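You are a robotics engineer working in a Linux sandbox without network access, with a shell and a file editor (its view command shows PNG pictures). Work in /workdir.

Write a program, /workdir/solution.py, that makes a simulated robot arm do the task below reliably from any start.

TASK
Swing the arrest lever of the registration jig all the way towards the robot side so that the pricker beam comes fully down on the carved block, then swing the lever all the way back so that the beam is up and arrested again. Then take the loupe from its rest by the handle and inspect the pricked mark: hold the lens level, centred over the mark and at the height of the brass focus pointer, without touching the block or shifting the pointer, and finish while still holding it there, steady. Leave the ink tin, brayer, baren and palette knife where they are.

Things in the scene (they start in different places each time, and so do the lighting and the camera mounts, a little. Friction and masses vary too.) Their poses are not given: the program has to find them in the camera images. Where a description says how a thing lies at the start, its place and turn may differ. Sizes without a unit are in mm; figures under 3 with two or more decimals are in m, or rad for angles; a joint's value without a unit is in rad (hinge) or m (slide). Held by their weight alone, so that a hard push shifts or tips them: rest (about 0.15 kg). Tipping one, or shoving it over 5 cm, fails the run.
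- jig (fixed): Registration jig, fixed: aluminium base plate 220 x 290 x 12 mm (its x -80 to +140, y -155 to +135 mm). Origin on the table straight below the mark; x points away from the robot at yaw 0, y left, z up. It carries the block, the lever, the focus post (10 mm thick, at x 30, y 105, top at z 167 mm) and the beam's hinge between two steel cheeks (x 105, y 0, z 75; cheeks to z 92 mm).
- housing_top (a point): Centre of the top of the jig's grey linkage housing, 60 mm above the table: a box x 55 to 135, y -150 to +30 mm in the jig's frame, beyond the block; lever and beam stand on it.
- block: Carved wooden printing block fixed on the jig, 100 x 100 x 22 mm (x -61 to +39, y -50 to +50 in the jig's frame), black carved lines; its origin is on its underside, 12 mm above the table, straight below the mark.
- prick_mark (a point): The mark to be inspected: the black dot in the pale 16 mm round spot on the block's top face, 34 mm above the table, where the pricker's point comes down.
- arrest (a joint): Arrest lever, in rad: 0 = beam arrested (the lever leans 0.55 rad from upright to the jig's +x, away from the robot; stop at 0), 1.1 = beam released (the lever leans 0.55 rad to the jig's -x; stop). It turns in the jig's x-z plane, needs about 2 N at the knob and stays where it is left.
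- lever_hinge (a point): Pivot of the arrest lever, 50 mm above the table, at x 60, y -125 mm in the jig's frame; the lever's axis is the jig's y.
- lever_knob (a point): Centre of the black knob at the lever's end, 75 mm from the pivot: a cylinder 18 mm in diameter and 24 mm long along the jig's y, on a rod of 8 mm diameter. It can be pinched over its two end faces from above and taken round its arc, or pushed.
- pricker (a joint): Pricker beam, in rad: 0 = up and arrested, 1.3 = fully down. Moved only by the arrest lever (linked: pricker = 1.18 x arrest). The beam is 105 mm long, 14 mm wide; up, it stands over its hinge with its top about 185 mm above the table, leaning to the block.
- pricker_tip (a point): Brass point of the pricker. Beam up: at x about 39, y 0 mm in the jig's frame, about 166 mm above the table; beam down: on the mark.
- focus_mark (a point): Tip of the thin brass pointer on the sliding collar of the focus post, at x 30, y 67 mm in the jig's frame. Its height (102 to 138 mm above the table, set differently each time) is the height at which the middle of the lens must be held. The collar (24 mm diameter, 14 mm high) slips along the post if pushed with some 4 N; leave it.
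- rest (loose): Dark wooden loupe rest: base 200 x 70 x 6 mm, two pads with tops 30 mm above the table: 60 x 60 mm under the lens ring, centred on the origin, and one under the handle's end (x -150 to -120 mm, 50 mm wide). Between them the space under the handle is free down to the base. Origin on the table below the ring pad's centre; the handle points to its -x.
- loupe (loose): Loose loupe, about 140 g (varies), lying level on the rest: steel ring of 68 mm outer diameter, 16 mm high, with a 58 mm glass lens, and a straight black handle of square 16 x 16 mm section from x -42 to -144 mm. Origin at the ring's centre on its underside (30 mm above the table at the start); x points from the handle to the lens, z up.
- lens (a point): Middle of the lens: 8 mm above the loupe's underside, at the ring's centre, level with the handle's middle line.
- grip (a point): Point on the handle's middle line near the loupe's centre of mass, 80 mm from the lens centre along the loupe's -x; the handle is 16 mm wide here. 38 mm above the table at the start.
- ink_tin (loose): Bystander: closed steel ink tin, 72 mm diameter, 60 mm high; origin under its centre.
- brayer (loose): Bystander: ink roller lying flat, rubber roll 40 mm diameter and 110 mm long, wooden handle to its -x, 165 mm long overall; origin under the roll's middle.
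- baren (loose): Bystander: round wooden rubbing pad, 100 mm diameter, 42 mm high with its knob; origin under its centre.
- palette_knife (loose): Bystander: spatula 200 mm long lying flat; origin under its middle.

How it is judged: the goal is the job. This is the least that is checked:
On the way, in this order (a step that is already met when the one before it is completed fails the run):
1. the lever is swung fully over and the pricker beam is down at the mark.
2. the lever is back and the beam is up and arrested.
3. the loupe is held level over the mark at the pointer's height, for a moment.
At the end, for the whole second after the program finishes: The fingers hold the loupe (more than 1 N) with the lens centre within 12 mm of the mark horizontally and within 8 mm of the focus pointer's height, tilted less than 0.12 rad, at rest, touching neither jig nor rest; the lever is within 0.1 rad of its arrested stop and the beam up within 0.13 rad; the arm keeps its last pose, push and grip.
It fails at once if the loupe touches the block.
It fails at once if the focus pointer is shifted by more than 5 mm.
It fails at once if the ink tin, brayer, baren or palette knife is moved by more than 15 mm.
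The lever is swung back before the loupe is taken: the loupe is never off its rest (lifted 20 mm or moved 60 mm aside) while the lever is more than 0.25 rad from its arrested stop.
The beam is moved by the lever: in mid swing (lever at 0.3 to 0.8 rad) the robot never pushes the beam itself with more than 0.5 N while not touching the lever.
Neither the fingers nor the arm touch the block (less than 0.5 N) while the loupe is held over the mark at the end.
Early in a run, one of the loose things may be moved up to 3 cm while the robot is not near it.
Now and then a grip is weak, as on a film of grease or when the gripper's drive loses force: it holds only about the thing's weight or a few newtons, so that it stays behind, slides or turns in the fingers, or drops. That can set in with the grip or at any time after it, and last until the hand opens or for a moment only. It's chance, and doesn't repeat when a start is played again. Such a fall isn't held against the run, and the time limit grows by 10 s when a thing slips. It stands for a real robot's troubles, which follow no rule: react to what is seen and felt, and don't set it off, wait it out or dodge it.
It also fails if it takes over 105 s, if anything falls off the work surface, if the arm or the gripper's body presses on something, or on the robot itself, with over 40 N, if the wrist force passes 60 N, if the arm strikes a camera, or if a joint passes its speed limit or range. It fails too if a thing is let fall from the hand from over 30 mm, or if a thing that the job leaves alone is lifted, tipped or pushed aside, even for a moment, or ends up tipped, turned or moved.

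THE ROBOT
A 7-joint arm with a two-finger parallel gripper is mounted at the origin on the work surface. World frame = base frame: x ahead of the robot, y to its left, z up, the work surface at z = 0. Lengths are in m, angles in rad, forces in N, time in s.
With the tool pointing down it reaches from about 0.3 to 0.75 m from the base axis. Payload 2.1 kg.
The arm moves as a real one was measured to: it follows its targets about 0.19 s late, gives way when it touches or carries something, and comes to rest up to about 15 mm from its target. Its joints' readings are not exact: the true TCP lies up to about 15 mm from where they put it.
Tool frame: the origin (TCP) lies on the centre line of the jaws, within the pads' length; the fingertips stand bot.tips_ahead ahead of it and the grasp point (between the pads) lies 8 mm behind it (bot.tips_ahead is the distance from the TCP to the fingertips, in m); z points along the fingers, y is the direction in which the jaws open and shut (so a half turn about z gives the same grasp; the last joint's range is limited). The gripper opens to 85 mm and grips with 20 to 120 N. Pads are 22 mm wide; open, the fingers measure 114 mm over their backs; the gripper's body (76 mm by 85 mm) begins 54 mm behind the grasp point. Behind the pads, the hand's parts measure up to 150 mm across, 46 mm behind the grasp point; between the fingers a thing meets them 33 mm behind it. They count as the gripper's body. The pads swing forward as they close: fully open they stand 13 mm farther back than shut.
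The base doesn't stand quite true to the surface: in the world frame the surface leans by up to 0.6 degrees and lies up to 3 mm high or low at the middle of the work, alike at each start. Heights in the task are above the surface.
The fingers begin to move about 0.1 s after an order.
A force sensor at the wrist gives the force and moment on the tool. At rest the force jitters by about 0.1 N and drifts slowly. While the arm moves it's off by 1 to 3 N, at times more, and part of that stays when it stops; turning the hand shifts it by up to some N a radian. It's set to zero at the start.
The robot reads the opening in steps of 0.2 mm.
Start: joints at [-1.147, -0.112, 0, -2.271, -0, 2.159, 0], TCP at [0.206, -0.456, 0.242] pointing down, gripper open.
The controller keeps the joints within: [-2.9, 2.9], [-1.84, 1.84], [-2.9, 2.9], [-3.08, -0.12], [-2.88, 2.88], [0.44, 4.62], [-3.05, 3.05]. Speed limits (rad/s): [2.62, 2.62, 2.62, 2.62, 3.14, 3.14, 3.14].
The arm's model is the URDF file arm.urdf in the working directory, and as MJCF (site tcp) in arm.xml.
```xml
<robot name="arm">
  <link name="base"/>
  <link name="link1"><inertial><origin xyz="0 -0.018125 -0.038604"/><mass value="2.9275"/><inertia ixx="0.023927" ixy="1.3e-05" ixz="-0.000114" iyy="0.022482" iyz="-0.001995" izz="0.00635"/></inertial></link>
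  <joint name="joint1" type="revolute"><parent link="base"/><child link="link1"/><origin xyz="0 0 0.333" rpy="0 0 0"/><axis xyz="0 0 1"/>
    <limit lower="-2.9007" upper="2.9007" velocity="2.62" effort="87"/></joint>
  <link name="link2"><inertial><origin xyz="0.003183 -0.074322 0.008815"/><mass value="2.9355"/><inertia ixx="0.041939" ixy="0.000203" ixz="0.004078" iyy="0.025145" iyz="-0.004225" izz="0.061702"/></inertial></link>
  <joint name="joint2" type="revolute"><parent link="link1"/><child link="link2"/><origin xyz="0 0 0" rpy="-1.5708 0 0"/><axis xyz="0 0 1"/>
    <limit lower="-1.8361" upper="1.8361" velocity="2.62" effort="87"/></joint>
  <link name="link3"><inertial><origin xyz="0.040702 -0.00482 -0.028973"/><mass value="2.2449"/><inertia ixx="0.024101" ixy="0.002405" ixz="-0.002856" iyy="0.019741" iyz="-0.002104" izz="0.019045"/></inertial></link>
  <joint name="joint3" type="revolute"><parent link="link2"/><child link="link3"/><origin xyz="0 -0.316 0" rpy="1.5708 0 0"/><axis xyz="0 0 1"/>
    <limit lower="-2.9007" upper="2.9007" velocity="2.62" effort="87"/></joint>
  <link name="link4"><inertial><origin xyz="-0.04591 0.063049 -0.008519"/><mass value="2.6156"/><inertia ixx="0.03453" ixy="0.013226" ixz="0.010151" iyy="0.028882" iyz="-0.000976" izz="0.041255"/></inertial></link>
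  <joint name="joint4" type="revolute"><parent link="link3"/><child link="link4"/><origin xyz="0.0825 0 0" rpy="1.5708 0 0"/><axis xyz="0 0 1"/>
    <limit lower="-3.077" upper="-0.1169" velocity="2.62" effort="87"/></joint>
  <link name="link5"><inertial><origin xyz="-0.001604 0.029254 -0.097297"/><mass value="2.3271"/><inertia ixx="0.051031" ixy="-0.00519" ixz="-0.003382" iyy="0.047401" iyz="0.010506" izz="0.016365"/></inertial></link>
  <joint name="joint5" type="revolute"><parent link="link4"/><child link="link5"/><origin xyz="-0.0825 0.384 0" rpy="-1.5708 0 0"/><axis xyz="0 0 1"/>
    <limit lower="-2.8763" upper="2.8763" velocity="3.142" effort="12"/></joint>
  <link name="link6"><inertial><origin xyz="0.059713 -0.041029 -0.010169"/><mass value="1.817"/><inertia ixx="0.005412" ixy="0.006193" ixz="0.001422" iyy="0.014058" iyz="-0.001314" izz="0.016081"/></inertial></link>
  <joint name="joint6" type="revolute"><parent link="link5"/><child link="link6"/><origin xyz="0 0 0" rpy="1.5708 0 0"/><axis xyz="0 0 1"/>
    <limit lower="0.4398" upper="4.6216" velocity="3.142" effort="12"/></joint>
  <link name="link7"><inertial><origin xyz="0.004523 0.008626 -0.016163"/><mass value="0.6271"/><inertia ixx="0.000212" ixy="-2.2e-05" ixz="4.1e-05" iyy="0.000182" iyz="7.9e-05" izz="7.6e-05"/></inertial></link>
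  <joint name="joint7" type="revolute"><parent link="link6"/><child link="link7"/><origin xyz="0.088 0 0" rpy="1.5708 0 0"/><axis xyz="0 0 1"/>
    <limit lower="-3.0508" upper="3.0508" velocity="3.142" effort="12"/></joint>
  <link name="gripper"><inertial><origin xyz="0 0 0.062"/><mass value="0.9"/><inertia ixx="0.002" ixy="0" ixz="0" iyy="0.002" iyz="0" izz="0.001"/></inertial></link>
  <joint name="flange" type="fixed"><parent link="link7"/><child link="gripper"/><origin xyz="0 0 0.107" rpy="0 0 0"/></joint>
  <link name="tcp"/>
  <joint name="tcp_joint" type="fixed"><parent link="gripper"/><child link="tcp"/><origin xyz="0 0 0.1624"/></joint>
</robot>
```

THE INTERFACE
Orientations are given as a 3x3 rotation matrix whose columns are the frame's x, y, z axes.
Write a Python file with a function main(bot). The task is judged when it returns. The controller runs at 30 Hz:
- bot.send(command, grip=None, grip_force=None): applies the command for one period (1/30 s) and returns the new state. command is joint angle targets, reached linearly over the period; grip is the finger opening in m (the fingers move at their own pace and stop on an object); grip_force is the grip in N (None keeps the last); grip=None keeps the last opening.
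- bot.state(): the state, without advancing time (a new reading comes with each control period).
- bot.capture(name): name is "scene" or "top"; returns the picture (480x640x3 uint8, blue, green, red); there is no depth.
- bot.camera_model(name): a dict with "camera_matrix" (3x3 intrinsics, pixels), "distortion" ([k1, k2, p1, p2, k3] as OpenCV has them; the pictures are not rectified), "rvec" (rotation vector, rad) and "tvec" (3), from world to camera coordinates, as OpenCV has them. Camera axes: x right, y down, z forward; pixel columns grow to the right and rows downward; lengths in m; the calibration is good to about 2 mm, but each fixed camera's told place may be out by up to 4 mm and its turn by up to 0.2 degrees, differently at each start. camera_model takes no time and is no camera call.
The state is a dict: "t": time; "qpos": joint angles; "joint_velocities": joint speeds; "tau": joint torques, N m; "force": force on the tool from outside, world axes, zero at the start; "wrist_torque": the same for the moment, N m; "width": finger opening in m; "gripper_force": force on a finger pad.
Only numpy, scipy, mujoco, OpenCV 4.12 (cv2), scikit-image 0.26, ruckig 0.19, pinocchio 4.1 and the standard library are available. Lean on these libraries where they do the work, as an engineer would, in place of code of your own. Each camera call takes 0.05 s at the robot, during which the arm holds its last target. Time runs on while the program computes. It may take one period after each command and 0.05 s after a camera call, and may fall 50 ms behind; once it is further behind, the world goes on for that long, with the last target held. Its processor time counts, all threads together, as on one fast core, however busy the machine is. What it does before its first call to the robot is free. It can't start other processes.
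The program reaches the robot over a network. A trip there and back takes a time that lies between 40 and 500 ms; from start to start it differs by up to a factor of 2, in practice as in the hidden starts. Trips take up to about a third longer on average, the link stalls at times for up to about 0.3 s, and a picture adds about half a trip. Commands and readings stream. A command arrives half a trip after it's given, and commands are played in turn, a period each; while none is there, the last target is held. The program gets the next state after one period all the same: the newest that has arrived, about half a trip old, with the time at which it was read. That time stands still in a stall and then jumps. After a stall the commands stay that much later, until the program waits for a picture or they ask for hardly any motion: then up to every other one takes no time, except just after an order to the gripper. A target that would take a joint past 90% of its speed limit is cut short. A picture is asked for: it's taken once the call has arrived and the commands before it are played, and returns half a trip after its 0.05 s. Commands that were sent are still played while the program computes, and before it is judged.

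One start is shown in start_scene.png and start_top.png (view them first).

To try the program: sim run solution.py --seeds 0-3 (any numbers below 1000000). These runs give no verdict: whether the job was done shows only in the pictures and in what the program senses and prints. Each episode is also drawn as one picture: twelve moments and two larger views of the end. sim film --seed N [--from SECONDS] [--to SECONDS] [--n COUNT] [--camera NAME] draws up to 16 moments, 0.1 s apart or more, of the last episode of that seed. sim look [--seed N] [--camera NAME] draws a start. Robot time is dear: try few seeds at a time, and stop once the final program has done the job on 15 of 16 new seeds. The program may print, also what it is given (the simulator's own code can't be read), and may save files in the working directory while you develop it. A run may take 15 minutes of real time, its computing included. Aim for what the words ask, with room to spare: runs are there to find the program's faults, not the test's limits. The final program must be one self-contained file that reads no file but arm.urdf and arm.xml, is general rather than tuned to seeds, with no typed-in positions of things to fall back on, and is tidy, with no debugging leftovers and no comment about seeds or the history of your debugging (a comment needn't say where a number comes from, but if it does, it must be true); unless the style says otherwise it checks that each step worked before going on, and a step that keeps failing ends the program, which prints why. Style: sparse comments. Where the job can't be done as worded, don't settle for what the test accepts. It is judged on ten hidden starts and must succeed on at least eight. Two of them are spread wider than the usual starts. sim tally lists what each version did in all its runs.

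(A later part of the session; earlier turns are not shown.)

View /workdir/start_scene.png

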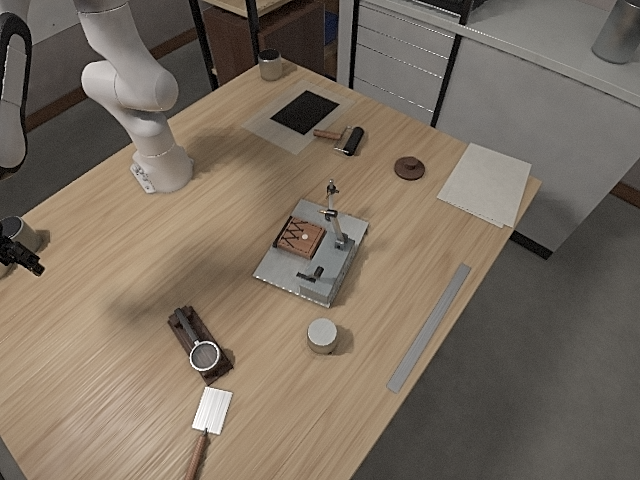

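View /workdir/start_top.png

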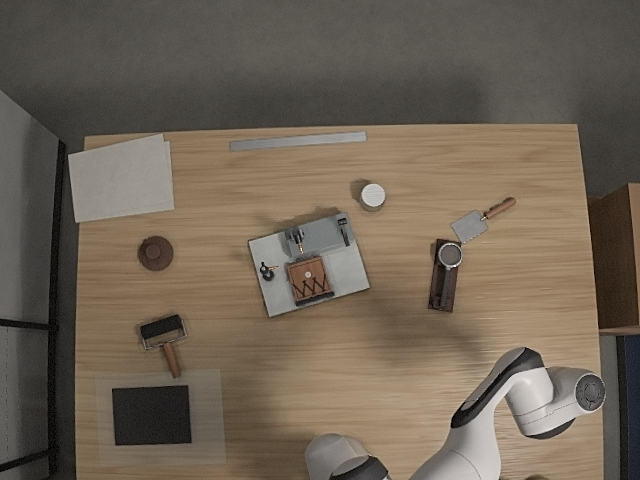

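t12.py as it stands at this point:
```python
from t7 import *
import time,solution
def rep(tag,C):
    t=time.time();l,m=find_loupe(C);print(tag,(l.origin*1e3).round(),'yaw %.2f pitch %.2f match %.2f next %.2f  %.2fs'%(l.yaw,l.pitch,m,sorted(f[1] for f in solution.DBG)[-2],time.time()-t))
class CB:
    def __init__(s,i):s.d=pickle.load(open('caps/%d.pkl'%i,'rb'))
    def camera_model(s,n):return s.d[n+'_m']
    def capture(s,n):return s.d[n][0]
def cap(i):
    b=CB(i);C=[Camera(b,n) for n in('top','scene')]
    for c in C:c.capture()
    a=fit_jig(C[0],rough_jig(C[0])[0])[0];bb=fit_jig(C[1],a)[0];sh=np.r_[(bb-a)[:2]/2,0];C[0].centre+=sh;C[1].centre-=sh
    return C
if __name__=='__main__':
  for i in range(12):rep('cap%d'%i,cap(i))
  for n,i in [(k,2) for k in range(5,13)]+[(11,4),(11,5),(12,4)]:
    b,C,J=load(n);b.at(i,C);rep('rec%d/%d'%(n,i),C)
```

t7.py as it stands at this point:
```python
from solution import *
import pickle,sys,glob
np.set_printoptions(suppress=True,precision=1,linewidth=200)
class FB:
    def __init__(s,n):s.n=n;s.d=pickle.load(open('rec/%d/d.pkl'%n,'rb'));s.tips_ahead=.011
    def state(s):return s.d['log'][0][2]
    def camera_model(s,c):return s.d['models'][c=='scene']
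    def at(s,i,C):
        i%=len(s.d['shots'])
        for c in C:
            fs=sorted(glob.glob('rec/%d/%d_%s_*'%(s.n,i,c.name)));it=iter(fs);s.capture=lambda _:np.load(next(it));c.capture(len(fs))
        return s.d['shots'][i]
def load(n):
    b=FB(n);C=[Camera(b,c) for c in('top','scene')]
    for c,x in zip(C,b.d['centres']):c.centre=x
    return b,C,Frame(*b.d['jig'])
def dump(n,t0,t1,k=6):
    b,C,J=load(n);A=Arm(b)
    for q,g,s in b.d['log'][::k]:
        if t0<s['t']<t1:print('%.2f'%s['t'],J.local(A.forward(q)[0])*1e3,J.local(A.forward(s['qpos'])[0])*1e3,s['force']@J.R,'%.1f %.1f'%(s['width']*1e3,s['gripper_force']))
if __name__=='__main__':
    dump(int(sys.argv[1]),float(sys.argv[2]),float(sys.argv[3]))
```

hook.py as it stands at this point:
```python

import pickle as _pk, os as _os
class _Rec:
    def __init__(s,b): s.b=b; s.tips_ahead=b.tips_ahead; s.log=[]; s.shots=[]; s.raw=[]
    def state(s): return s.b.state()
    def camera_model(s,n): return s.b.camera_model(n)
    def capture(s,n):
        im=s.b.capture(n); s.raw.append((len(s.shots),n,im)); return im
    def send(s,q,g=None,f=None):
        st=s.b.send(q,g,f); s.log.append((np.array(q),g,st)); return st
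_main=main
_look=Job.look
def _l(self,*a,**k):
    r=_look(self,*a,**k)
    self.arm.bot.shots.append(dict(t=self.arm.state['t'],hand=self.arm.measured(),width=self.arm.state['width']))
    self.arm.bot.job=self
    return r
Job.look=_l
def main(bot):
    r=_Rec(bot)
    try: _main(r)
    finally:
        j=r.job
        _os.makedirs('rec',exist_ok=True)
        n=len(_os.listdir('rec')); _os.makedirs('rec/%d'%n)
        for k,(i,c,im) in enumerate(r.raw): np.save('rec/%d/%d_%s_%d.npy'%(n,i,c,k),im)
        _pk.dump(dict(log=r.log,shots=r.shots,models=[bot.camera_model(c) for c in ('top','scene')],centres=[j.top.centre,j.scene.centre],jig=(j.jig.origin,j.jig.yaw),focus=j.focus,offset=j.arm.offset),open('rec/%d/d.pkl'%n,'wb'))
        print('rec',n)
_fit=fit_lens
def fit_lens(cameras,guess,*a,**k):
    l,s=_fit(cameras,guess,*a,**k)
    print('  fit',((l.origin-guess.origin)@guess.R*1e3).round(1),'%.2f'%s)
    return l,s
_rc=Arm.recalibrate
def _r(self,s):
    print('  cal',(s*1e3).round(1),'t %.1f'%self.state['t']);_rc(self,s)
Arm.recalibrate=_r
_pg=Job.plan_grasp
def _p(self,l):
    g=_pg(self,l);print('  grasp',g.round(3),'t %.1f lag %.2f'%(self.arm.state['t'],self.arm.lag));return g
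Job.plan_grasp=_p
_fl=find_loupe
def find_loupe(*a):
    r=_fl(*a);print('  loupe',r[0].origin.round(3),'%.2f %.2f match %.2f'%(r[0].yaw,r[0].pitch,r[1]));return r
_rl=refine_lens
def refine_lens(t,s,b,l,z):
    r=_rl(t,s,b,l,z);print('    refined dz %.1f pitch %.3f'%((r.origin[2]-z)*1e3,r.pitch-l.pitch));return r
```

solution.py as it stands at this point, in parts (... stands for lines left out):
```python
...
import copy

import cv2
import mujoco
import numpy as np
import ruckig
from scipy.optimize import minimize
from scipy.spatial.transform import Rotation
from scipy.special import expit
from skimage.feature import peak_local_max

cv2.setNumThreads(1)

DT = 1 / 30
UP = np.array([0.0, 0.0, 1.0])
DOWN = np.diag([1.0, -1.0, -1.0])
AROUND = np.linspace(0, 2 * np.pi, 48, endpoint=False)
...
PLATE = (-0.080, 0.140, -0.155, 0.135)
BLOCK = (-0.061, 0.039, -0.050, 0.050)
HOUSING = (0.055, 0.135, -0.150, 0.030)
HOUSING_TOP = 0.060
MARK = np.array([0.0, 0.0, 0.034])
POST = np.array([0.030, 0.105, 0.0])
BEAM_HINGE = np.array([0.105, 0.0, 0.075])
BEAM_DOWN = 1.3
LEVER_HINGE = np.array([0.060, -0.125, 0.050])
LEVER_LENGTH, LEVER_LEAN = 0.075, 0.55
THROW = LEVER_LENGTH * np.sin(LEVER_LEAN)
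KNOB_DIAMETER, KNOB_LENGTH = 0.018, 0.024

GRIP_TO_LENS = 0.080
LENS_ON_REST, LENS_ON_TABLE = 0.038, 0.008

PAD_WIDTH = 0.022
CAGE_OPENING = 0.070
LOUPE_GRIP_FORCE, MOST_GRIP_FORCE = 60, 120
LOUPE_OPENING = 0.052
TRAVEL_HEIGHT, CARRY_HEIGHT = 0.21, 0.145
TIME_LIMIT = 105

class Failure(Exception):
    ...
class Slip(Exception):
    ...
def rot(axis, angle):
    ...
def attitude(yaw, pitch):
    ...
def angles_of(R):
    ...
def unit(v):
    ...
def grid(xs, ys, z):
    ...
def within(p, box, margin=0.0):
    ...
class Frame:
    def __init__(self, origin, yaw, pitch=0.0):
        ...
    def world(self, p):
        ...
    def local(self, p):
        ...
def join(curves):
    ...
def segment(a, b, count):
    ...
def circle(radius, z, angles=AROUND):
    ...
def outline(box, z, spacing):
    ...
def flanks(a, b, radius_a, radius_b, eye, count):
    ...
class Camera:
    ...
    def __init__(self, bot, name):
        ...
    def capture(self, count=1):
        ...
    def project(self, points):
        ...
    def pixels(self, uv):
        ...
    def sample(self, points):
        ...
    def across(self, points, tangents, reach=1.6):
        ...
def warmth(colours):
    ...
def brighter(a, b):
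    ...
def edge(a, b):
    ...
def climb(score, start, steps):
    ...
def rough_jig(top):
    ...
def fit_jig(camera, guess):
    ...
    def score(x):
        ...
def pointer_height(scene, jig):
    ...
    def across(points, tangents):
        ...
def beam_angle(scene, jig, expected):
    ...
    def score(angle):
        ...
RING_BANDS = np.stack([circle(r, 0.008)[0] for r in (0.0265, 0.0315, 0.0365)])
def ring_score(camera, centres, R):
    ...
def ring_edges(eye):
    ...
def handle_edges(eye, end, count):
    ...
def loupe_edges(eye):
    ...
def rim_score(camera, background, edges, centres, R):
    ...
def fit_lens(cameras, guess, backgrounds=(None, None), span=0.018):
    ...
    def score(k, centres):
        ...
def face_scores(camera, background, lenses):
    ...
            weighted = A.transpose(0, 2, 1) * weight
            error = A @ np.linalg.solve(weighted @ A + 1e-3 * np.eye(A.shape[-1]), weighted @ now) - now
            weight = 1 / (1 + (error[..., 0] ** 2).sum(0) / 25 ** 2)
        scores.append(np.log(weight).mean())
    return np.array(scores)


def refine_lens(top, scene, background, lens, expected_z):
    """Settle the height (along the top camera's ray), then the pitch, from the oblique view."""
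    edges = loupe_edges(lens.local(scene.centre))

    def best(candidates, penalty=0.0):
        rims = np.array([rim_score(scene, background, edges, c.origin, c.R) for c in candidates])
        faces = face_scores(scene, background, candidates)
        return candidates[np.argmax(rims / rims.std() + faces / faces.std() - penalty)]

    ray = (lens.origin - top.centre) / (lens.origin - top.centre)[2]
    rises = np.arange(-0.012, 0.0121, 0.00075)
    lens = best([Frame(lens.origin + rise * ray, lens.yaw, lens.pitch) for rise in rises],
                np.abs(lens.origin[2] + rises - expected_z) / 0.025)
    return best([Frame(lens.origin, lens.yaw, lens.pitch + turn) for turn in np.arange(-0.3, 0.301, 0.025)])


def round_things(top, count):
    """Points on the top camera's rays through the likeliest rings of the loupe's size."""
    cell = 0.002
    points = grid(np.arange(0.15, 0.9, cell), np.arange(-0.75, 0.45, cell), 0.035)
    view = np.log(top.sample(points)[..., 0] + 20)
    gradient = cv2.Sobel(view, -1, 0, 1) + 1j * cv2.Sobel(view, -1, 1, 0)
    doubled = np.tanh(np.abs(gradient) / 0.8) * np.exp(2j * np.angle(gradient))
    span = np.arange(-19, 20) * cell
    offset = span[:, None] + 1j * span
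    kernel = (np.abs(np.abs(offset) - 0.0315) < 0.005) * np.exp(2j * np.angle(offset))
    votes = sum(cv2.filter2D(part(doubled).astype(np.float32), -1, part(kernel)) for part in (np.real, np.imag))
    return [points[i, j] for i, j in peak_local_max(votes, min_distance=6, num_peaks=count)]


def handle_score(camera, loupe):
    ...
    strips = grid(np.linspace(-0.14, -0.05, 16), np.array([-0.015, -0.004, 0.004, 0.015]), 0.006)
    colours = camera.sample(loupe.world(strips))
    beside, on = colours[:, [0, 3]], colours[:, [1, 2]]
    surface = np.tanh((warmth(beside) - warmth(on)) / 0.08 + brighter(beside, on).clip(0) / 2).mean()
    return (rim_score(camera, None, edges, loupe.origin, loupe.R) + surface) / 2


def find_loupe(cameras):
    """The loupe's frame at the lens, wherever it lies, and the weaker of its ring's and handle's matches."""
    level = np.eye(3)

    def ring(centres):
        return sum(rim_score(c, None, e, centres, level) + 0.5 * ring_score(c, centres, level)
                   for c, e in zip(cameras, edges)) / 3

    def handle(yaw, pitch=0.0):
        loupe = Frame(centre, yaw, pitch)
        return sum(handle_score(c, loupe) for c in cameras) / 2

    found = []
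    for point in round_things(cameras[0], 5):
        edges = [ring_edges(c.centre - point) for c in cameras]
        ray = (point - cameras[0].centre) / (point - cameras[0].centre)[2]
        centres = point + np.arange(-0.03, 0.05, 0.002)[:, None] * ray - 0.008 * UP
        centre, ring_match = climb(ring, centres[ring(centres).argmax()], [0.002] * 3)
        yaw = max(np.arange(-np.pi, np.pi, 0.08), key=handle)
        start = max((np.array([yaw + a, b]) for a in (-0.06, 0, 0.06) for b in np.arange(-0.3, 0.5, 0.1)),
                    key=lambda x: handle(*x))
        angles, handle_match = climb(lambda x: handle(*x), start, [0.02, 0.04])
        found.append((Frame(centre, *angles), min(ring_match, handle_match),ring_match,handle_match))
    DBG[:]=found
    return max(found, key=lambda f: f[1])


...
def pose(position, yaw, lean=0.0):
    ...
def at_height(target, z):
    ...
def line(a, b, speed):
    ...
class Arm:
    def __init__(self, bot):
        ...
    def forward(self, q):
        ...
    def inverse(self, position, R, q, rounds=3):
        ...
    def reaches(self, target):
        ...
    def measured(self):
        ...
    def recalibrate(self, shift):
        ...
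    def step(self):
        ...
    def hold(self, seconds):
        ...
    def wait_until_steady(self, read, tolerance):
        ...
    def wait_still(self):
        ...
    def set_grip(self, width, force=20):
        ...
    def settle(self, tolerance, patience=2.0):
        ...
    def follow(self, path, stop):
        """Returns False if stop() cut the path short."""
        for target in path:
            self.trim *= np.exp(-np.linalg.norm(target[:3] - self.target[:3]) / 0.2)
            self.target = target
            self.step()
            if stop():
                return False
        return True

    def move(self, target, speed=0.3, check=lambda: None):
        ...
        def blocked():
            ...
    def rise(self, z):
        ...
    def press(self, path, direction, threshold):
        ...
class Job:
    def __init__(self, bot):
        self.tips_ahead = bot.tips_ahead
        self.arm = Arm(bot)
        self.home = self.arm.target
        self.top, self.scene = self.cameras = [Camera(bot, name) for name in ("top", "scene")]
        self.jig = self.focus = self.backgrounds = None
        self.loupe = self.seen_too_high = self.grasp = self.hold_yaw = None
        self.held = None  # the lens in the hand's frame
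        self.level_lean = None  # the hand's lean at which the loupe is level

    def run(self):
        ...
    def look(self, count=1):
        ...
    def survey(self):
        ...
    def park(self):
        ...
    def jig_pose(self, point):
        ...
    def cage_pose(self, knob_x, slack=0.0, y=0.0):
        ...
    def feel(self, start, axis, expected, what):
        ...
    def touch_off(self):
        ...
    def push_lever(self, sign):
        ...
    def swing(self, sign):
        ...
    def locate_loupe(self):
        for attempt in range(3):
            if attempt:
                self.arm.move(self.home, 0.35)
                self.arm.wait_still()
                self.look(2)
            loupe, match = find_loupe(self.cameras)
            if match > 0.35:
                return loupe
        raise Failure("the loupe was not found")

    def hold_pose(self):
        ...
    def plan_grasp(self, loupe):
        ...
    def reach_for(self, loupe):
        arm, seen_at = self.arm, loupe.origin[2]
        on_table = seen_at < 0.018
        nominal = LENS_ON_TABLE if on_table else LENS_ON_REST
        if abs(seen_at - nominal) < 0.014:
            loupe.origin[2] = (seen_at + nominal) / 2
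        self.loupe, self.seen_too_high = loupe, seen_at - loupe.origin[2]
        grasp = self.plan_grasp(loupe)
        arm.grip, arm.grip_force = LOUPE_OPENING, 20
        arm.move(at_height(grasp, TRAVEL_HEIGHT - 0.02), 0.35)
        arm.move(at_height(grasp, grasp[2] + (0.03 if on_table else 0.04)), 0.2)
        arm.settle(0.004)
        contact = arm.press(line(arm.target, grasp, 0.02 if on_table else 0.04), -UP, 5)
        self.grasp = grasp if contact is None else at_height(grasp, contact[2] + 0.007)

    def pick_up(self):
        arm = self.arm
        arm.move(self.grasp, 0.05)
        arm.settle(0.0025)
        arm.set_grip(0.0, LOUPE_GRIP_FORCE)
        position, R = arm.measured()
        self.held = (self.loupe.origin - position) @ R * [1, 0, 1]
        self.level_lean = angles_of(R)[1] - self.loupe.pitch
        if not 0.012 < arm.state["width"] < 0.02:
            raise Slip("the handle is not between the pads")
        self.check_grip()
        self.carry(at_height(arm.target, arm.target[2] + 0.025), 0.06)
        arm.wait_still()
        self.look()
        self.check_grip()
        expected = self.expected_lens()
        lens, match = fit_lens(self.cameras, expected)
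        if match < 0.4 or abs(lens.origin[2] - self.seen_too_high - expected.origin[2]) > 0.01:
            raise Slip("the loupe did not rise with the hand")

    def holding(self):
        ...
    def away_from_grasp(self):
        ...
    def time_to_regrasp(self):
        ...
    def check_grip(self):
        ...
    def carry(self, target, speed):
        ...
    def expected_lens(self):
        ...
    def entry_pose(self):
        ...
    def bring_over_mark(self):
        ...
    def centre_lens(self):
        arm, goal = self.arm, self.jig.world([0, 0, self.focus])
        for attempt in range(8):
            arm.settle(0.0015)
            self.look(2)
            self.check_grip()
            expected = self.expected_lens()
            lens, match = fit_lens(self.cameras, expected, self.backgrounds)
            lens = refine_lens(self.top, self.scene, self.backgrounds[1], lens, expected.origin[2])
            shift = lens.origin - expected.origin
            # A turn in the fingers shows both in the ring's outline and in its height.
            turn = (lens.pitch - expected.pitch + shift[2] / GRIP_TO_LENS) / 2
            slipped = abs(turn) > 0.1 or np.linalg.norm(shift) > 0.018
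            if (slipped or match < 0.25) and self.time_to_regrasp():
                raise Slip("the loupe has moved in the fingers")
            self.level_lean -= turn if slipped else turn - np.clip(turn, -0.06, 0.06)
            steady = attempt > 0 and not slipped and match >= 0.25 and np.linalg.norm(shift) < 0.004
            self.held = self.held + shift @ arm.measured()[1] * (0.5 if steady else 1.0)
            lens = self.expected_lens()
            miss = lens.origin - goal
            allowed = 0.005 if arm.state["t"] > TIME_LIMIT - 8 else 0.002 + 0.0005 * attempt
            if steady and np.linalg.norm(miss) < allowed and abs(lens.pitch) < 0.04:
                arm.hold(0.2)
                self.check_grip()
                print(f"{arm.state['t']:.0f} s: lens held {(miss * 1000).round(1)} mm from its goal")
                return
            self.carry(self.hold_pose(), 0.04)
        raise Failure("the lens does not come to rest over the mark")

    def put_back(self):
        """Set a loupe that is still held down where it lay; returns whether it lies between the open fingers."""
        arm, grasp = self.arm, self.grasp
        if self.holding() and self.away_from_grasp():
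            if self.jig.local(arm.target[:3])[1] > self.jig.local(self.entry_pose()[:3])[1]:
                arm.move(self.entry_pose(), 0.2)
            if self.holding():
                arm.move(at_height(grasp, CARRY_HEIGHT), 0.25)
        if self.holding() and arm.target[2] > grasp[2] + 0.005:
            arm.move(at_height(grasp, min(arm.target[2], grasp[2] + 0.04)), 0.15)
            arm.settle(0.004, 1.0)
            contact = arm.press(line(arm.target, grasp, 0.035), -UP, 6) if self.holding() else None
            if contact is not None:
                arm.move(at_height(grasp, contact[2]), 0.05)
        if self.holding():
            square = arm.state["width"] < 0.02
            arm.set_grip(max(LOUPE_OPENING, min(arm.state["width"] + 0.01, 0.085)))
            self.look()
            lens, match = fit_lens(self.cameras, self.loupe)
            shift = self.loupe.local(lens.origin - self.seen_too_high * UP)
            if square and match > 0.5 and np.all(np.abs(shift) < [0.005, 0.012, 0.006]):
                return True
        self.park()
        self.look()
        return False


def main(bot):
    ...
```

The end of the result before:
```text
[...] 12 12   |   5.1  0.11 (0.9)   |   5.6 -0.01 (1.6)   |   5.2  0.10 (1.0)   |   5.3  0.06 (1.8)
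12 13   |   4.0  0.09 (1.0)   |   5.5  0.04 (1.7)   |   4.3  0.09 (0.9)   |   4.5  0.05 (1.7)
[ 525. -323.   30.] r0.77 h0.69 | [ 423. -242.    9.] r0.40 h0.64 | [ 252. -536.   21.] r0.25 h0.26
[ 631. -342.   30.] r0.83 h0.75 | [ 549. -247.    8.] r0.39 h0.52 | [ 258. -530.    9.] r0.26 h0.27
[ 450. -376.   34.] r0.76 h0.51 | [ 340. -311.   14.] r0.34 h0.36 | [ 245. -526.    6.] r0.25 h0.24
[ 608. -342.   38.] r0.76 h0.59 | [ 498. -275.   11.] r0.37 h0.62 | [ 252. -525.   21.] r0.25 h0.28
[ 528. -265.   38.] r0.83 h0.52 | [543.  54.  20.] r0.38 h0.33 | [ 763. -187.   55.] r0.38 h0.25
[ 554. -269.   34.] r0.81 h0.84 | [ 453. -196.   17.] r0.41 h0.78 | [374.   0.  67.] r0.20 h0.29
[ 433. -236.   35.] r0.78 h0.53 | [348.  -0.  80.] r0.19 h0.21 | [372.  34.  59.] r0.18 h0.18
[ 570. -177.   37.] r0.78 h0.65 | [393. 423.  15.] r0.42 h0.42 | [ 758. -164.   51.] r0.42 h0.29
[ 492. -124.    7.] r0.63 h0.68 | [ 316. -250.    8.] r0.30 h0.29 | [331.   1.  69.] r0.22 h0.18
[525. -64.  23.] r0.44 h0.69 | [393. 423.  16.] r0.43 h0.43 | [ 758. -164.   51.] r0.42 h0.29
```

```bash
cd /workdir; python - <<'E'
from t12 import *
r=[]
for i in range(12):
    C=cap(i);l,*_=find_loupe(C);l=Frame(l.origin,l.yaw);ray=(l.origin-C[0].centre)/(l.origin-C[0].centre)[2]
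    Z,P=np.meshgrid(np.arange(-.0105,.0106,.0015),np.arange(-.3,.301,.06),indexing='ij')
    ed=loupe_edges(l.local(C[1].centre))
    a=np.array([rim_score(C[1],None,ed,l.origin+z*ray,attitude(l.yaw,q)) for z,q in zip(Z.ravel(),P.ravel())])
    w=np.exp(6*(a-a.max())/a.std());w/=w.sum();e=l.local(C[1].centre);r.append(w@P.ravel());print('%.3f  view az %.2f'%(r[-1],np.arctan2(e[1],e[0])))
print(np.mean(r))
E
```

```text
-0.283  view az -0.09
-0.050  view az -0.77
-0.087  view az -0.49
-0.081  view az -0.75
0.017  view az -0.72
-0.106  view az 0.54
-0.029  view az -0.68
-0.016  view az -0.23
-0.015  view az 0.79
-0.149  view az 0.87
-0.059  view az 0.61
-0.067  view az 0.52
-0.0771460402412737
```

```bash
cd /workdir; python - <<'E'
s=open('solution.py').read()
def rep(a,b):
    global s
    assert s.count(a)==1,(s.count(a),a)
    s=s.replace(a,b)
def between(a,b,new):
    global s
    i=s.index(a);j=s.index(b,i);s=s[:i]+new+s[j:]
between("def refine_lens","def round_things",'''def refine_lens(top, scene, background, lens):
    """Weigh heights along the top camera's ray and pitches by the oblique view, and take their mean."""
    ray = (lens.origin - top.centre) / (lens.origin - top.centre)[2]
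    trials = np.array([(rise, turn) for rise in np.linspace(-0.0105, 0.0105, 15) for turn in np.linspace(-0.36, 0.24, 11)])
    candidates = [Frame(lens.origin + rise * ray, lens.yaw, lens.pitch + turn) for rise, turn in trials]
    edges = loupe_edges(lens.local(scene.centre))
    rims = np.array([rim_score(scene, background, edges, c.origin, c.R) for c in candidates])
    faces = face_scores(scene, background, candidates)
    rise, turn = softmax(3 * (rims / rims.std() + faces / faces.std())) @ trials
    return Frame(lens.origin + rise * ray, lens.yaw, lens.pitch + turn - PITCH_BIAS)


''')
rep("import expit","import expit, softmax")
rep("LENS_ON_REST, LENS_ON_TABLE = 0.038, 0.008\n","LENS_ON_REST, LENS_ON_TABLE = 0.038, 0.008\nPITCH_BIAS = -0.05  # about what the oblique camera reads on a level ring\n")
between("def find_loupe","# Motion",'''def find_loupe(cameras, lies_level):
    """The loupe's frame at the lens, wherever it lies, and how well ring and handle match."""
    def ring(centres, edges):
        return sum(rim_score(c, None, e, centres, np.eye(3)) + 0.5 * ring_score(c, centres, np.eye(3))
                   for c, e in zip(cameras, edges)) / 3

    def handle(centre, angles):
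        return sum(handle_score(c, Frame(centre, *angles)) for c in cameras) / 2

    found = []
    for point in round_things(cameras[0], 5):
        edges = [ring_edges(c.centre - point) for c in cameras]
        ray = (point - cameras[0].centre) / (point - cameras[0].centre)[2]
        centres = point + np.arange(-0.038, 0.042, 0.002)[:, None] * ray
        centre, ring_match = climb(lambda c: ring(c, edges), centres[ring(centres, edges).argmax()], [0.002] * 3)
        yaws = np.arctan2(centre[1], centre[0]) + np.arange(-np.pi, np.pi, 0.08)
        start = max(yaws[:, None], key=lambda a: handle(centre, a))
        if not lies_level:
            tilted = [(start[0] + turn, pitch) for turn in (-0.06, 0, 0.06) for pitch in np.arange(-0.3, 0.5, 0.1)]
            start = max(np.array(tilted), key=lambda a: handle(centre, a))
        angles, handle_match = climb(lambda a: handle(centre, a), start, [0.03] * len(start))
        found.append((Frame(centre, *angles), np.sqrt(max(ring_match, 0) * max(handle_match, 0))))
    return max(found, key=lambda f: f[1])


''')
rep("find_loupe(self.cameras)\n            if match > 0.35:","find_loupe(self.cameras, not self.dropped)\n            if match > 0.48:")
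rep("        self.held = None  #","        self.dropped = False\n        self.held = None  #")
between("        on_table = seen_at < 0.018","        self.loupe, self.seen_too_high",'''        low = loupe.world([-GRIP_TO_LENS, 0, 0])[2] < 0.025
        if seen_at < 0.014:
            loupe = Frame([*loupe.origin[:2], (seen_at + LENS_ON_TABLE) / 2], loupe.yaw)
        elif not self.dropped and seen_at > 0.024:
            loupe = Frame([*loupe.origin[:2], (seen_at + LENS_ON_REST) / 2], loupe.yaw)
''')
s=s.replace("if on_table else","if low else")
rep("""        if match < 0.4 or abs(lens.origin[2] - self.seen_too_high - expected.origin[2]) > 0.01:
""","""        sunk = abs(lens.origin[2] - self.seen_too_high - expected.origin[2])
        if (match < 0.33 or sunk > 0.01) and self.time_to_regrasp():
""")
between("            lens = refine_lens(self.top","                arm.hold(0.2)",'''            lens = refine_lens(self.top, self.scene, self.backgrounds[1], lens)
            shift, turn = lens.origin - expected.origin, lens.pitch - expected.pitch
            # A turn in the fingers shows both in the ring's outline and in its height.
            slipped = abs(turn + shift[2] / GRIP_TO_LENS) / 2 > 0.085 or np.linalg.norm(shift) > 0.018
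            if (slipped or match < 0.25) and self.time_to_regrasp():
                raise Slip("the loupe has moved in the fingers")
            steady = attempt > 0 and not slipped and match >= 0.25 and np.linalg.norm(shift) < 0.005
            self.held = self.held + shift @ arm.measured()[1] * (0.5 if steady else 1.0)
            self.level_lean -= turn if slipped else turn - np.clip(turn, -0.055, 0.055)
            lens = self.expected_lens()
            miss = lens.origin - goal
            allowed = 0.004 if arm.state["t"] > TIME_LIMIT - 10 else 0.0015 + 0.0005 * attempt
            if steady and np.linalg.norm(miss * [0.6, 0.6, 1]) < allowed and abs(lens.pitch) < 0.04:
''')
rep("""                return True
        self.park()""","""                return True
        self.dropped |= self.away_from_grasp() or arm.target[2] > grasp[2] + 0.03
        self.park()""")
open('solution.py','w').write(s)
h=open('hook.py').read()
h=h[:h.index("_rl=refine_lens")]+'''_rl=refine_lens
def refine_lens(t,s,b,l):
    r=_rl(t,s,b,l);print('    refined dz %.1f pitch %.3f'%((r.origin[2]-l.origin[2])*1e3,r.pitch-l.pitch));return r
'''
open('hook.py','w').write(h)
E
for p in "26 -0.22" "27 -0.13"; do set -- $p; (cat solution.py hook.py drop.py; echo "DROP_Y=$2") > devdrop.py; sim run devdrop.py --seeds $1; done
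```

```text
seed 26: ran (95.42 s, 1.9 s of it while the program computed)
  peaks (forces smoothed over 0.04 s; joint_speed as a share of its limit): {'wrist_N': 12.8, 'joint_speed': 0.55}
  printed:
    mark at [0.55  0.081], pointer at 130.5 mm
      cal [0.  0.  9.9] t 8.3
      cal [  1.4 -11.4  -0. ] t 14.3
      cal [5.7 0.7 0. ] t 21.9
    24 s: lever at its stop, beam seen at 1.23 rad
      cal [2.4 0.3 0. ] t 27.5
    32 s: lever at its stop, beam seen at 0.00 rad
      loupe [ 0.433 -0.236  0.035] 0.17 0.00 match 0.64
      grasp [ 0.357 -0.249  0.029  0.171  0.34 ] t 32.4 lag 0.49
      fit [ 0.3 -2.1 -1.3] 0.73
      forced drop 44.625
    45 s: the grip has gone weak; taking it again
      loupe [ 0.488 -0.118  0.014] 0.27 0.08 match 0.61
      grasp [ 0.414 -0.139  0.001  0.274  0.422] t 49.3 lag 0.49
    62 s: the grip has gone weak; taking it again
      fit [-12.3  -0.5  -6.7] 0.65
      loupe [ 0.476 -0.122  0.006] 0.24 0.01 match 0.65
      grasp [ 0.401 -0.141 -0.     0.242  0.34 ] t 69.8 lag 0.49
      fit [-0.5 -1.8 -1.1] 0.63
      fit [-1.8 -7.6 -2.4] 0.42
        refined dz -0.6 pitch -0.013
      fit [-0.4 -0.  -0.2] 0.46
        refined dz -0.0 pitch 0.036
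    94 s: lens held [ 1.5  0.4 -0.3] mm from its goal
    rec 13
seed 26 drawn, picture: /workdir/pics/film_36_26.png
1 run
seed 27: ran (81.09 s, 1.39 s of it while the program computed)
  peaks (forces smoothed over 0.04 s; joint_speed as a share of its limit): {'wrist_N': 18.98, 'joint_speed': 0.6}
  printed:
    mark at [0.585 0.049], pointer at 125.5 mm
      cal [ 0. -0. 10.] t 9.0
      cal [-0.5 -7.9 -0. ] t 15.1
      cal [ 0.6 -0.  -0. ] t 23.1
    25 s: lever at its stop, beam seen at 1.25 rad
      cal [ 2.1 -0.1 -0. ] t 28.9
    34 s: lever at its stop, beam seen at 0.03 rad
      loupe [ 0.57  -0.177  0.037] 0.09 0.00 match 0.71
      grasp [ 0.493 -0.184  0.03   0.095  0.34 ] t 34.2 lag 0.59
      fit [ 1.1 -4.2 -0.2] 0.69
      forced drop 47.975
    48 s: the grip has gone weak; taking it again
      loupe [ 0.526 -0.065  0.021] 0.24 0.13 match 0.56
      grasp [ 0.452 -0.083  0.004  0.235  0.47 ] t 52.2 lag 0.59
      fit [ 4.2 -6.   0.5] 0.47
      fit [  3.3 -10.5  -2.2] 0.41
        refined dz 0.2 pitch -0.006
      fit [-0.3 -0.1 -0.6] 0.42
        refined dz 0.1 pitch -0.021
    80 s: lens held [2.5 0.8 0. ] mm from its goal
    rec 14
seed 27 drawn, picture: /workdir/pics/film_37_27.png
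1 run
```

```bash
cd /workdir; python t7.py 13 54 64 | cut -c1-100; python t7.py 14 55 64 | cut -c1-100
```

View /workdir/pics/film_37_27.png

```text
54.01 [-151.9 -214.9   41.5] [-155.9 -211.2   39.7] [0.2 0.3 0.4] 52.0 0.0
54.20 [-152.  -214.9   39.2] [-155.1 -211.6   40.3] [ 0.5  0.2 -0.1] 52.0 0.0
54.40 [-152.  -214.9   35.4] [-154.9 -211.5   40.4] [ 0.5  0.6 -0.1] 52.0 0.0
54.60 [-152.  -214.8   31.4] [-155.2 -211.4   39.9] [0.3 0.8 0.1] 52.0 0.0
54.81 [-152.1 -214.8   27.4] [-155.6 -211.2   36.8] [0.1 0.3 0.2] 52.0 0.0
54.99 [-152.1 -214.8   23.4] [-155.8 -211.1   32.9] [-0.   0.3 -0.4] 52.0 0.0
55.20 [-152.2 -214.7   19.4] [-155.7 -211.1   28.5] [0.7 0.7 0. ] 52.0 0.0
55.40 [-152.2 -214.7   15.4] [-155.7 -211.1   24.7] [0.3 0.2 0.1] 52.0 0.0
55.61 [-152.2 -214.7   12.4] [-155.6 -211.1   20.7] [ 0.6  0.6 -0.4] 52.0 0.0
55.80 [-152.2 -214.7   11.6] [-155.6 -211.    17. ] [-0.   0.1 -0.3] 52.0 0.0
56.00 [-152.2 -214.7   12. ] [-155.5 -211.    15.8] [-2.8  1.9  6.6] 52.0 3.4
56.21 [-152.3 -214.6   16.2] [-155.5 -211.    15.9] [-2.5  1.7  6.3] 52.0 3.1
56.41 [-152.3 -214.6   22.1] [-155.5 -211.    15.9] [-2.8  1.9  6.1] 52.0 3.1
56.61 [-152.3 -214.5   24. ] [-155.4 -211.1   16. ] [-3.4  3.   3.7] 52.0 2.0
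56.80 [-152.3 -214.5   24. ] [-154.9 -211.5   16.4] [ 0.5  0.6 -0.3] 52.0 0.0
56.98 [-152.3 -214.5   24. ] [-154.2 -211.8   16.9] [ 0.7  0.7 -0.3] 52.0 0.0
57.21 [-152.3 -214.5   24. ] [-154.1 -211.8   17. ] [0.4 0.5 0. ] 52.0 0.0
57.41 [-152.3 -214.7   24.8] [-154.1 -211.8   17. ] [ 0.7  0.6 -0.1] 52.0 0.0
57.60 [-152.3 -215.    26.5] [-154.1 -211.8   17. ] [ 0.6  0.6 -0.3] 52.0 0.0
57.79 [-152.4 -215.3   28.2] [-153.6 -212.1   17.6] [ 0.1 -0.1 -0.1] 52.0 0.0
57.98 [-152.6 -215.4   29.5] [-152.7 -212.9   19.1] [ 0.1  0.7 -0. ] 52.0 0.0
58.21 [-153.2 -215.2   30.4] [-151.5 -214.1   21.2] [ 0.   1.2 -0.3] 52.0 0.0
58.41 [-154.  -214.8   30.7] [-150.8 -214.9   22.5] [ 0.2  0.7 -0.5] 52.0 0.0
58.59 [-155.  -214.1   30.8] [-150.4 -215.4   23.2] [-0.1  0.6 -0.4] 52.0 0.0
58.79 [-156.  -213.4   30.6] [-150.6 -215.5   23.4] [-0.1  0.4 -0. ] 52.0 0.0
59.00 [-156.9 -212.7   30.5] [-151.8 -215.    23.3] [ 0.4  0.2 -0.6] 52.0 0.0
59.20 [-157.3 -212.3   30.4] [-152.9 -214.5   23.2] [ 0.4  0.2 -0.3] 52.0 0.0
59.40 [-157.3 -212.3   30.4] [-153.8 -213.8   23.1] [ 0.5  0.2 -0.2] 52.0 0.0
59.60 [-157.3 -212.3   30.4] [-154.1 -213.4   23.2] [0.2 0.3 0. ] 27.5 0.0
59.77 [-157.3 -212.3   30.4] [-154.  -213.4   23.9] [ 0.8  0.2 -0.9] 14.0 59.6
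59.99 [-157.3 -212.3   30.6] [-154.9 -213.    23.5] [ 0.6  0.3 -0.1] 14.0 59.8
60.19 [-157.2 -212.3   34.7] [-154.9 -213.    23.5] [ 0.9  0.4 -0.3] 14.0 59.8
60.41 [-157.  -212.3   44.2] [-154.9 -213.    23.5] [ 1.   0.4 -0.8] 14.0 59.7
60.60 [-156.9 -212.3   52.4] [-154.8 -213.2   25.4] [ 0.6  0.5 -1.4] 14.0 59.6
60.79 [-156.9 -212.3   54.5] [-154.2 -213.7   32.8] [-0.2  0.2 -1.6] 14.0 59.6
61.00 [-156.9 -212.3   54.5] [-153.6 -213.8   42.8] [ 0.4  0.6 -1.6] 14.0 59.6
61.20 [-156.9 -212.3   54.5] [-154.6 -213.3   46.6] [ 0.   0.3 -1.5] 14.0 59.6
61.40 [-156.9 -212.3   54.5] [-155.6 -212.9   46.3] [ 0.5  0.4 -1.2] 14.0 59.6
62.23 [-156.9 -212.3   54.5] [-155.8 -212.8   46.2] [ 0.6  0.6 -0.9] 14.9 28.2
62.43 [-156.9 -212.3   54.5] [-155.8 -212.8   46.2] [ 0.5  0.8 -0.6] 14.9 28.2
62.63 [-156.9 -212.3   54.5] [-155.8 -212.8   46.2] [ 0.4  0.7 -0.8] 14.9 28.2
62.83 [-156.9 -212.3   54.5] [-155.8 -212.8   46.2] [ 0.6  0.6 -0.9] 14.9 28.2
63.04 [-156.9 -212.3   54.5] [-155.8 -212.8   46.2] [ 0.4  0.4 -0.6] 14.9 28.2
63.23 [-156.9 -212.4   52.5] [-155.8 -212.8   46.2] [ 0.7  0.8 -0.9] 14.9 28.2
63.43 [-156.8 -212.4   46.4] [-155.8 -212.8   46.2] [ 0.4  0.6 -0.6] 14.9 28.2
63.63 [-156.7 -212.4   39.2] [-155.8 -212.8   46.2] [ 0.7  0.6 -0.6] 14.9 28.2
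63.84 [-156.6 -212.4   32.5] [-156.7 -212.1   45.1] [ 0.3  0.6 -0.5] 14.9 28.0
55.12 [-122.3 -147.6   48.7] [-132.5 -143.9  133.8] [-0.5  2.1 -0.3] 52.0 0.0
55.30 [-122.3 -147.6   43.5] [-132.8 -142.7   99.1] [-1.4  2.4  1.3] 52.0 0.0
55.51 [-122.3 -147.6   43.5] [-131.9 -142.    61.4] [-0.   1.7 -0.3] 52.0 0.0
55.73 [-122.3 -147.6   43.5] [-129.2 -141.3   41.1] [-1.   2.5  0.2] 52.0 0.0
55.91 [-122.3 -147.6   43.5] [-126.3 -141.4   40.3] [-0.8  2.5  1. ] 52.0 0.0
56.12 [-122.3 -147.6   43.5] [-125.2 -141.5   40.9] [-1.2  2.4  1. ] 52.0 0.0
56.32 [-121.6 -149.    44.1] [-125.2 -141.5   40.9] [-1.   2.3  0.7] 52.0 0.0
56.51 [-121.  -150.5   44.7] [-125.2 -141.5   40.9] [-1.2  2.1  0.5] 52.0 0.0
56.72 [-120.3 -151.8   45.3] [-124.9 -142.5   41.3] [-0.8  2.   0.7] 52.0 0.0
56.93 [-119.8 -152.9   45.8] [-124.2 -143.8   42. ] [-0.6  1.7  0.7] 52.0 0.0
57.11 [-119.6 -153.2   45.7] [-123.5 -144.9   42.7] [-0.8  2.3  0.2] 52.0 0.0
57.28 [-119.6 -153.1   43.9] [-123.  -145.8   43.2] [-0.6  2.3  0.5] 52.0 0.0
57.52 [-119.7 -153.    40.1] [-122.6 -146.3   43.6] [-0.9  2.3  0.5] 52.0 0.0
57.72 [-119.7 -152.9   36.1] [-122.8 -146.2   43.5] [-0.5  2.3  0.2] 52.0 0.0
57.92 [-119.8 -152.8   32.1] [-123.3 -145.8   42.4] [-0.9  2.2  0.7] 52.0 0.0
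58.12 [-119.9 -152.7   28. ] [-123.9 -145.6   38.9] [-0.4  2.   0.4] 52.0 0.0
58.31 [-119.9 -152.6   24. ] [-124.2 -146.    34.9] [-0.4  1.8  1.1] 52.0 0.0
58.52 [-120.  -152.5   20. ] [-124.4 -146.6   30.5] [-1.1  2.3  0.7] 52.0 0.0
58.73 [-120.  -152.4   16.7] [-124.6 -147.    26.5] [-1.1  2.2  0.7] 52.0 0.0
58.92 [-120.  -152.4   15.6] [-124.8 -147.4   22.9] [-0.7  2.   0.6] 52.0 0.0
59.13 [-120.  -152.4   15.6] [-125.1 -147.9   18.9] [-0.8  2.   0.7] 52.0 0.0
59.33 [-120.  -152.4   15.6] [-125.  -148.3   16.7] [-0.6  2.3  0.6] 52.0 0.0
59.53 [-120.  -152.4   15.6] [-124.9 -148.3   16.4] [-1.5  2.3  1.3] 52.0 0.5
59.71 [-120.  -152.4   15.6] [-124.9 -148.3   16.3] [-1.3  2.5  1.3] 52.0 0.5
59.92 [-120.  -152.4   15.6] [-124.9 -148.3   16.4] [-1.5  2.   1.4] 52.0 0.5
60.12 [-120.  -152.4   15.6] [-124.9 -148.3   16.4] [-1.1  2.5  1. ] 52.0 0.5
60.28 [-120.  -152.4   15.6] [-124.9 -148.3   16.4] [-1.2  2.1  1.4] 52.0 0.5
60.52 [-119.9 -152.4   15.4] [-124.9 -148.3   16.3] [-1.3  2.3  1.6] 52.0 0.5
60.71 [-119.3 -152.2   14.8] [-124.9 -148.3   16.4] [-1.1  2.3  1.5] 52.0 0.5
60.92 [-118.7 -152.    14.1] [-124.9 -148.3   16.4] [-1.4  2.3  1.5] 52.0 0.5
61.12 [-118.1 -151.8   13.4] [-124.9 -148.4   16.4] [-1.3  2.7  1.5] 52.0 0.5
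61.32 [-117.5 -151.6   12.7] [-124.8 -148.4   16.3] [-1.7  3.1  1.8] 52.0 0.7
61.49 [-117.  -151.4   12. ] [-124.8 -148.4   16.3] [-2.7  2.9  2.9] 52.0 1.3
61.73 [-116.4 -151.1   11.4] [-124.7 -148.4   16.2] [-4.3  3.5  4.2] 52.0 2.0
61.93 [-115.9 -150.9   10.7] [-124.6 -148.4   16.2] [-6.   3.6  5.6] 52.0 2.7
62.13 [-115.4 -150.7   10.1] [-124.6 -148.4   16.1] [-6.6  3.8  7.3] 52.0 3.4
62.32 [-114.8 -150.5    9.5] [-124.6 -148.4   16.1] [-7.8  4.2  8.7] 52.0 4.2
62.51 [-114.4 -150.3    8.9] [-124.5 -148.4   16. ] [-8.8  4.5 10.3] 52.0 5.1
62.73 [-114.4 -150.3    8.9] [-124.5 -148.4   16. ] [-9.7  4.5 12.4] 52.0 5.9
62.92 [-114.4 -150.3    8.9] [-123.7 -151.1   17.2] [-4.4 -1.2  8.3] 43.8 3.6
63.12 [-114.4 -150.3    8.9] [-119.  -156.3   19.6] [-4.5  1.7  4.5] 14.7 60.1
63.33 [-114.4 -150.3    9. ] [-118.5 -155.9   19.5] [-4.4  0.3 10.2] 14.7 61.8
63.52 [-114.5 -150.3   12.3] [-118.5 -155.9   19.5] [-4.6 -0.1  9.9] 14.7 61.8
63.72 [-114.9 -150.1   21.7] [-118.5 -155.9   19.5] [-4.5  0.3 10.3] 14.7 61.8
63.92 [-115.2 -150.    31.2] [-118.5 -155.9   19.6] [-4.3  0.   9. ] 14.7 61.7
```

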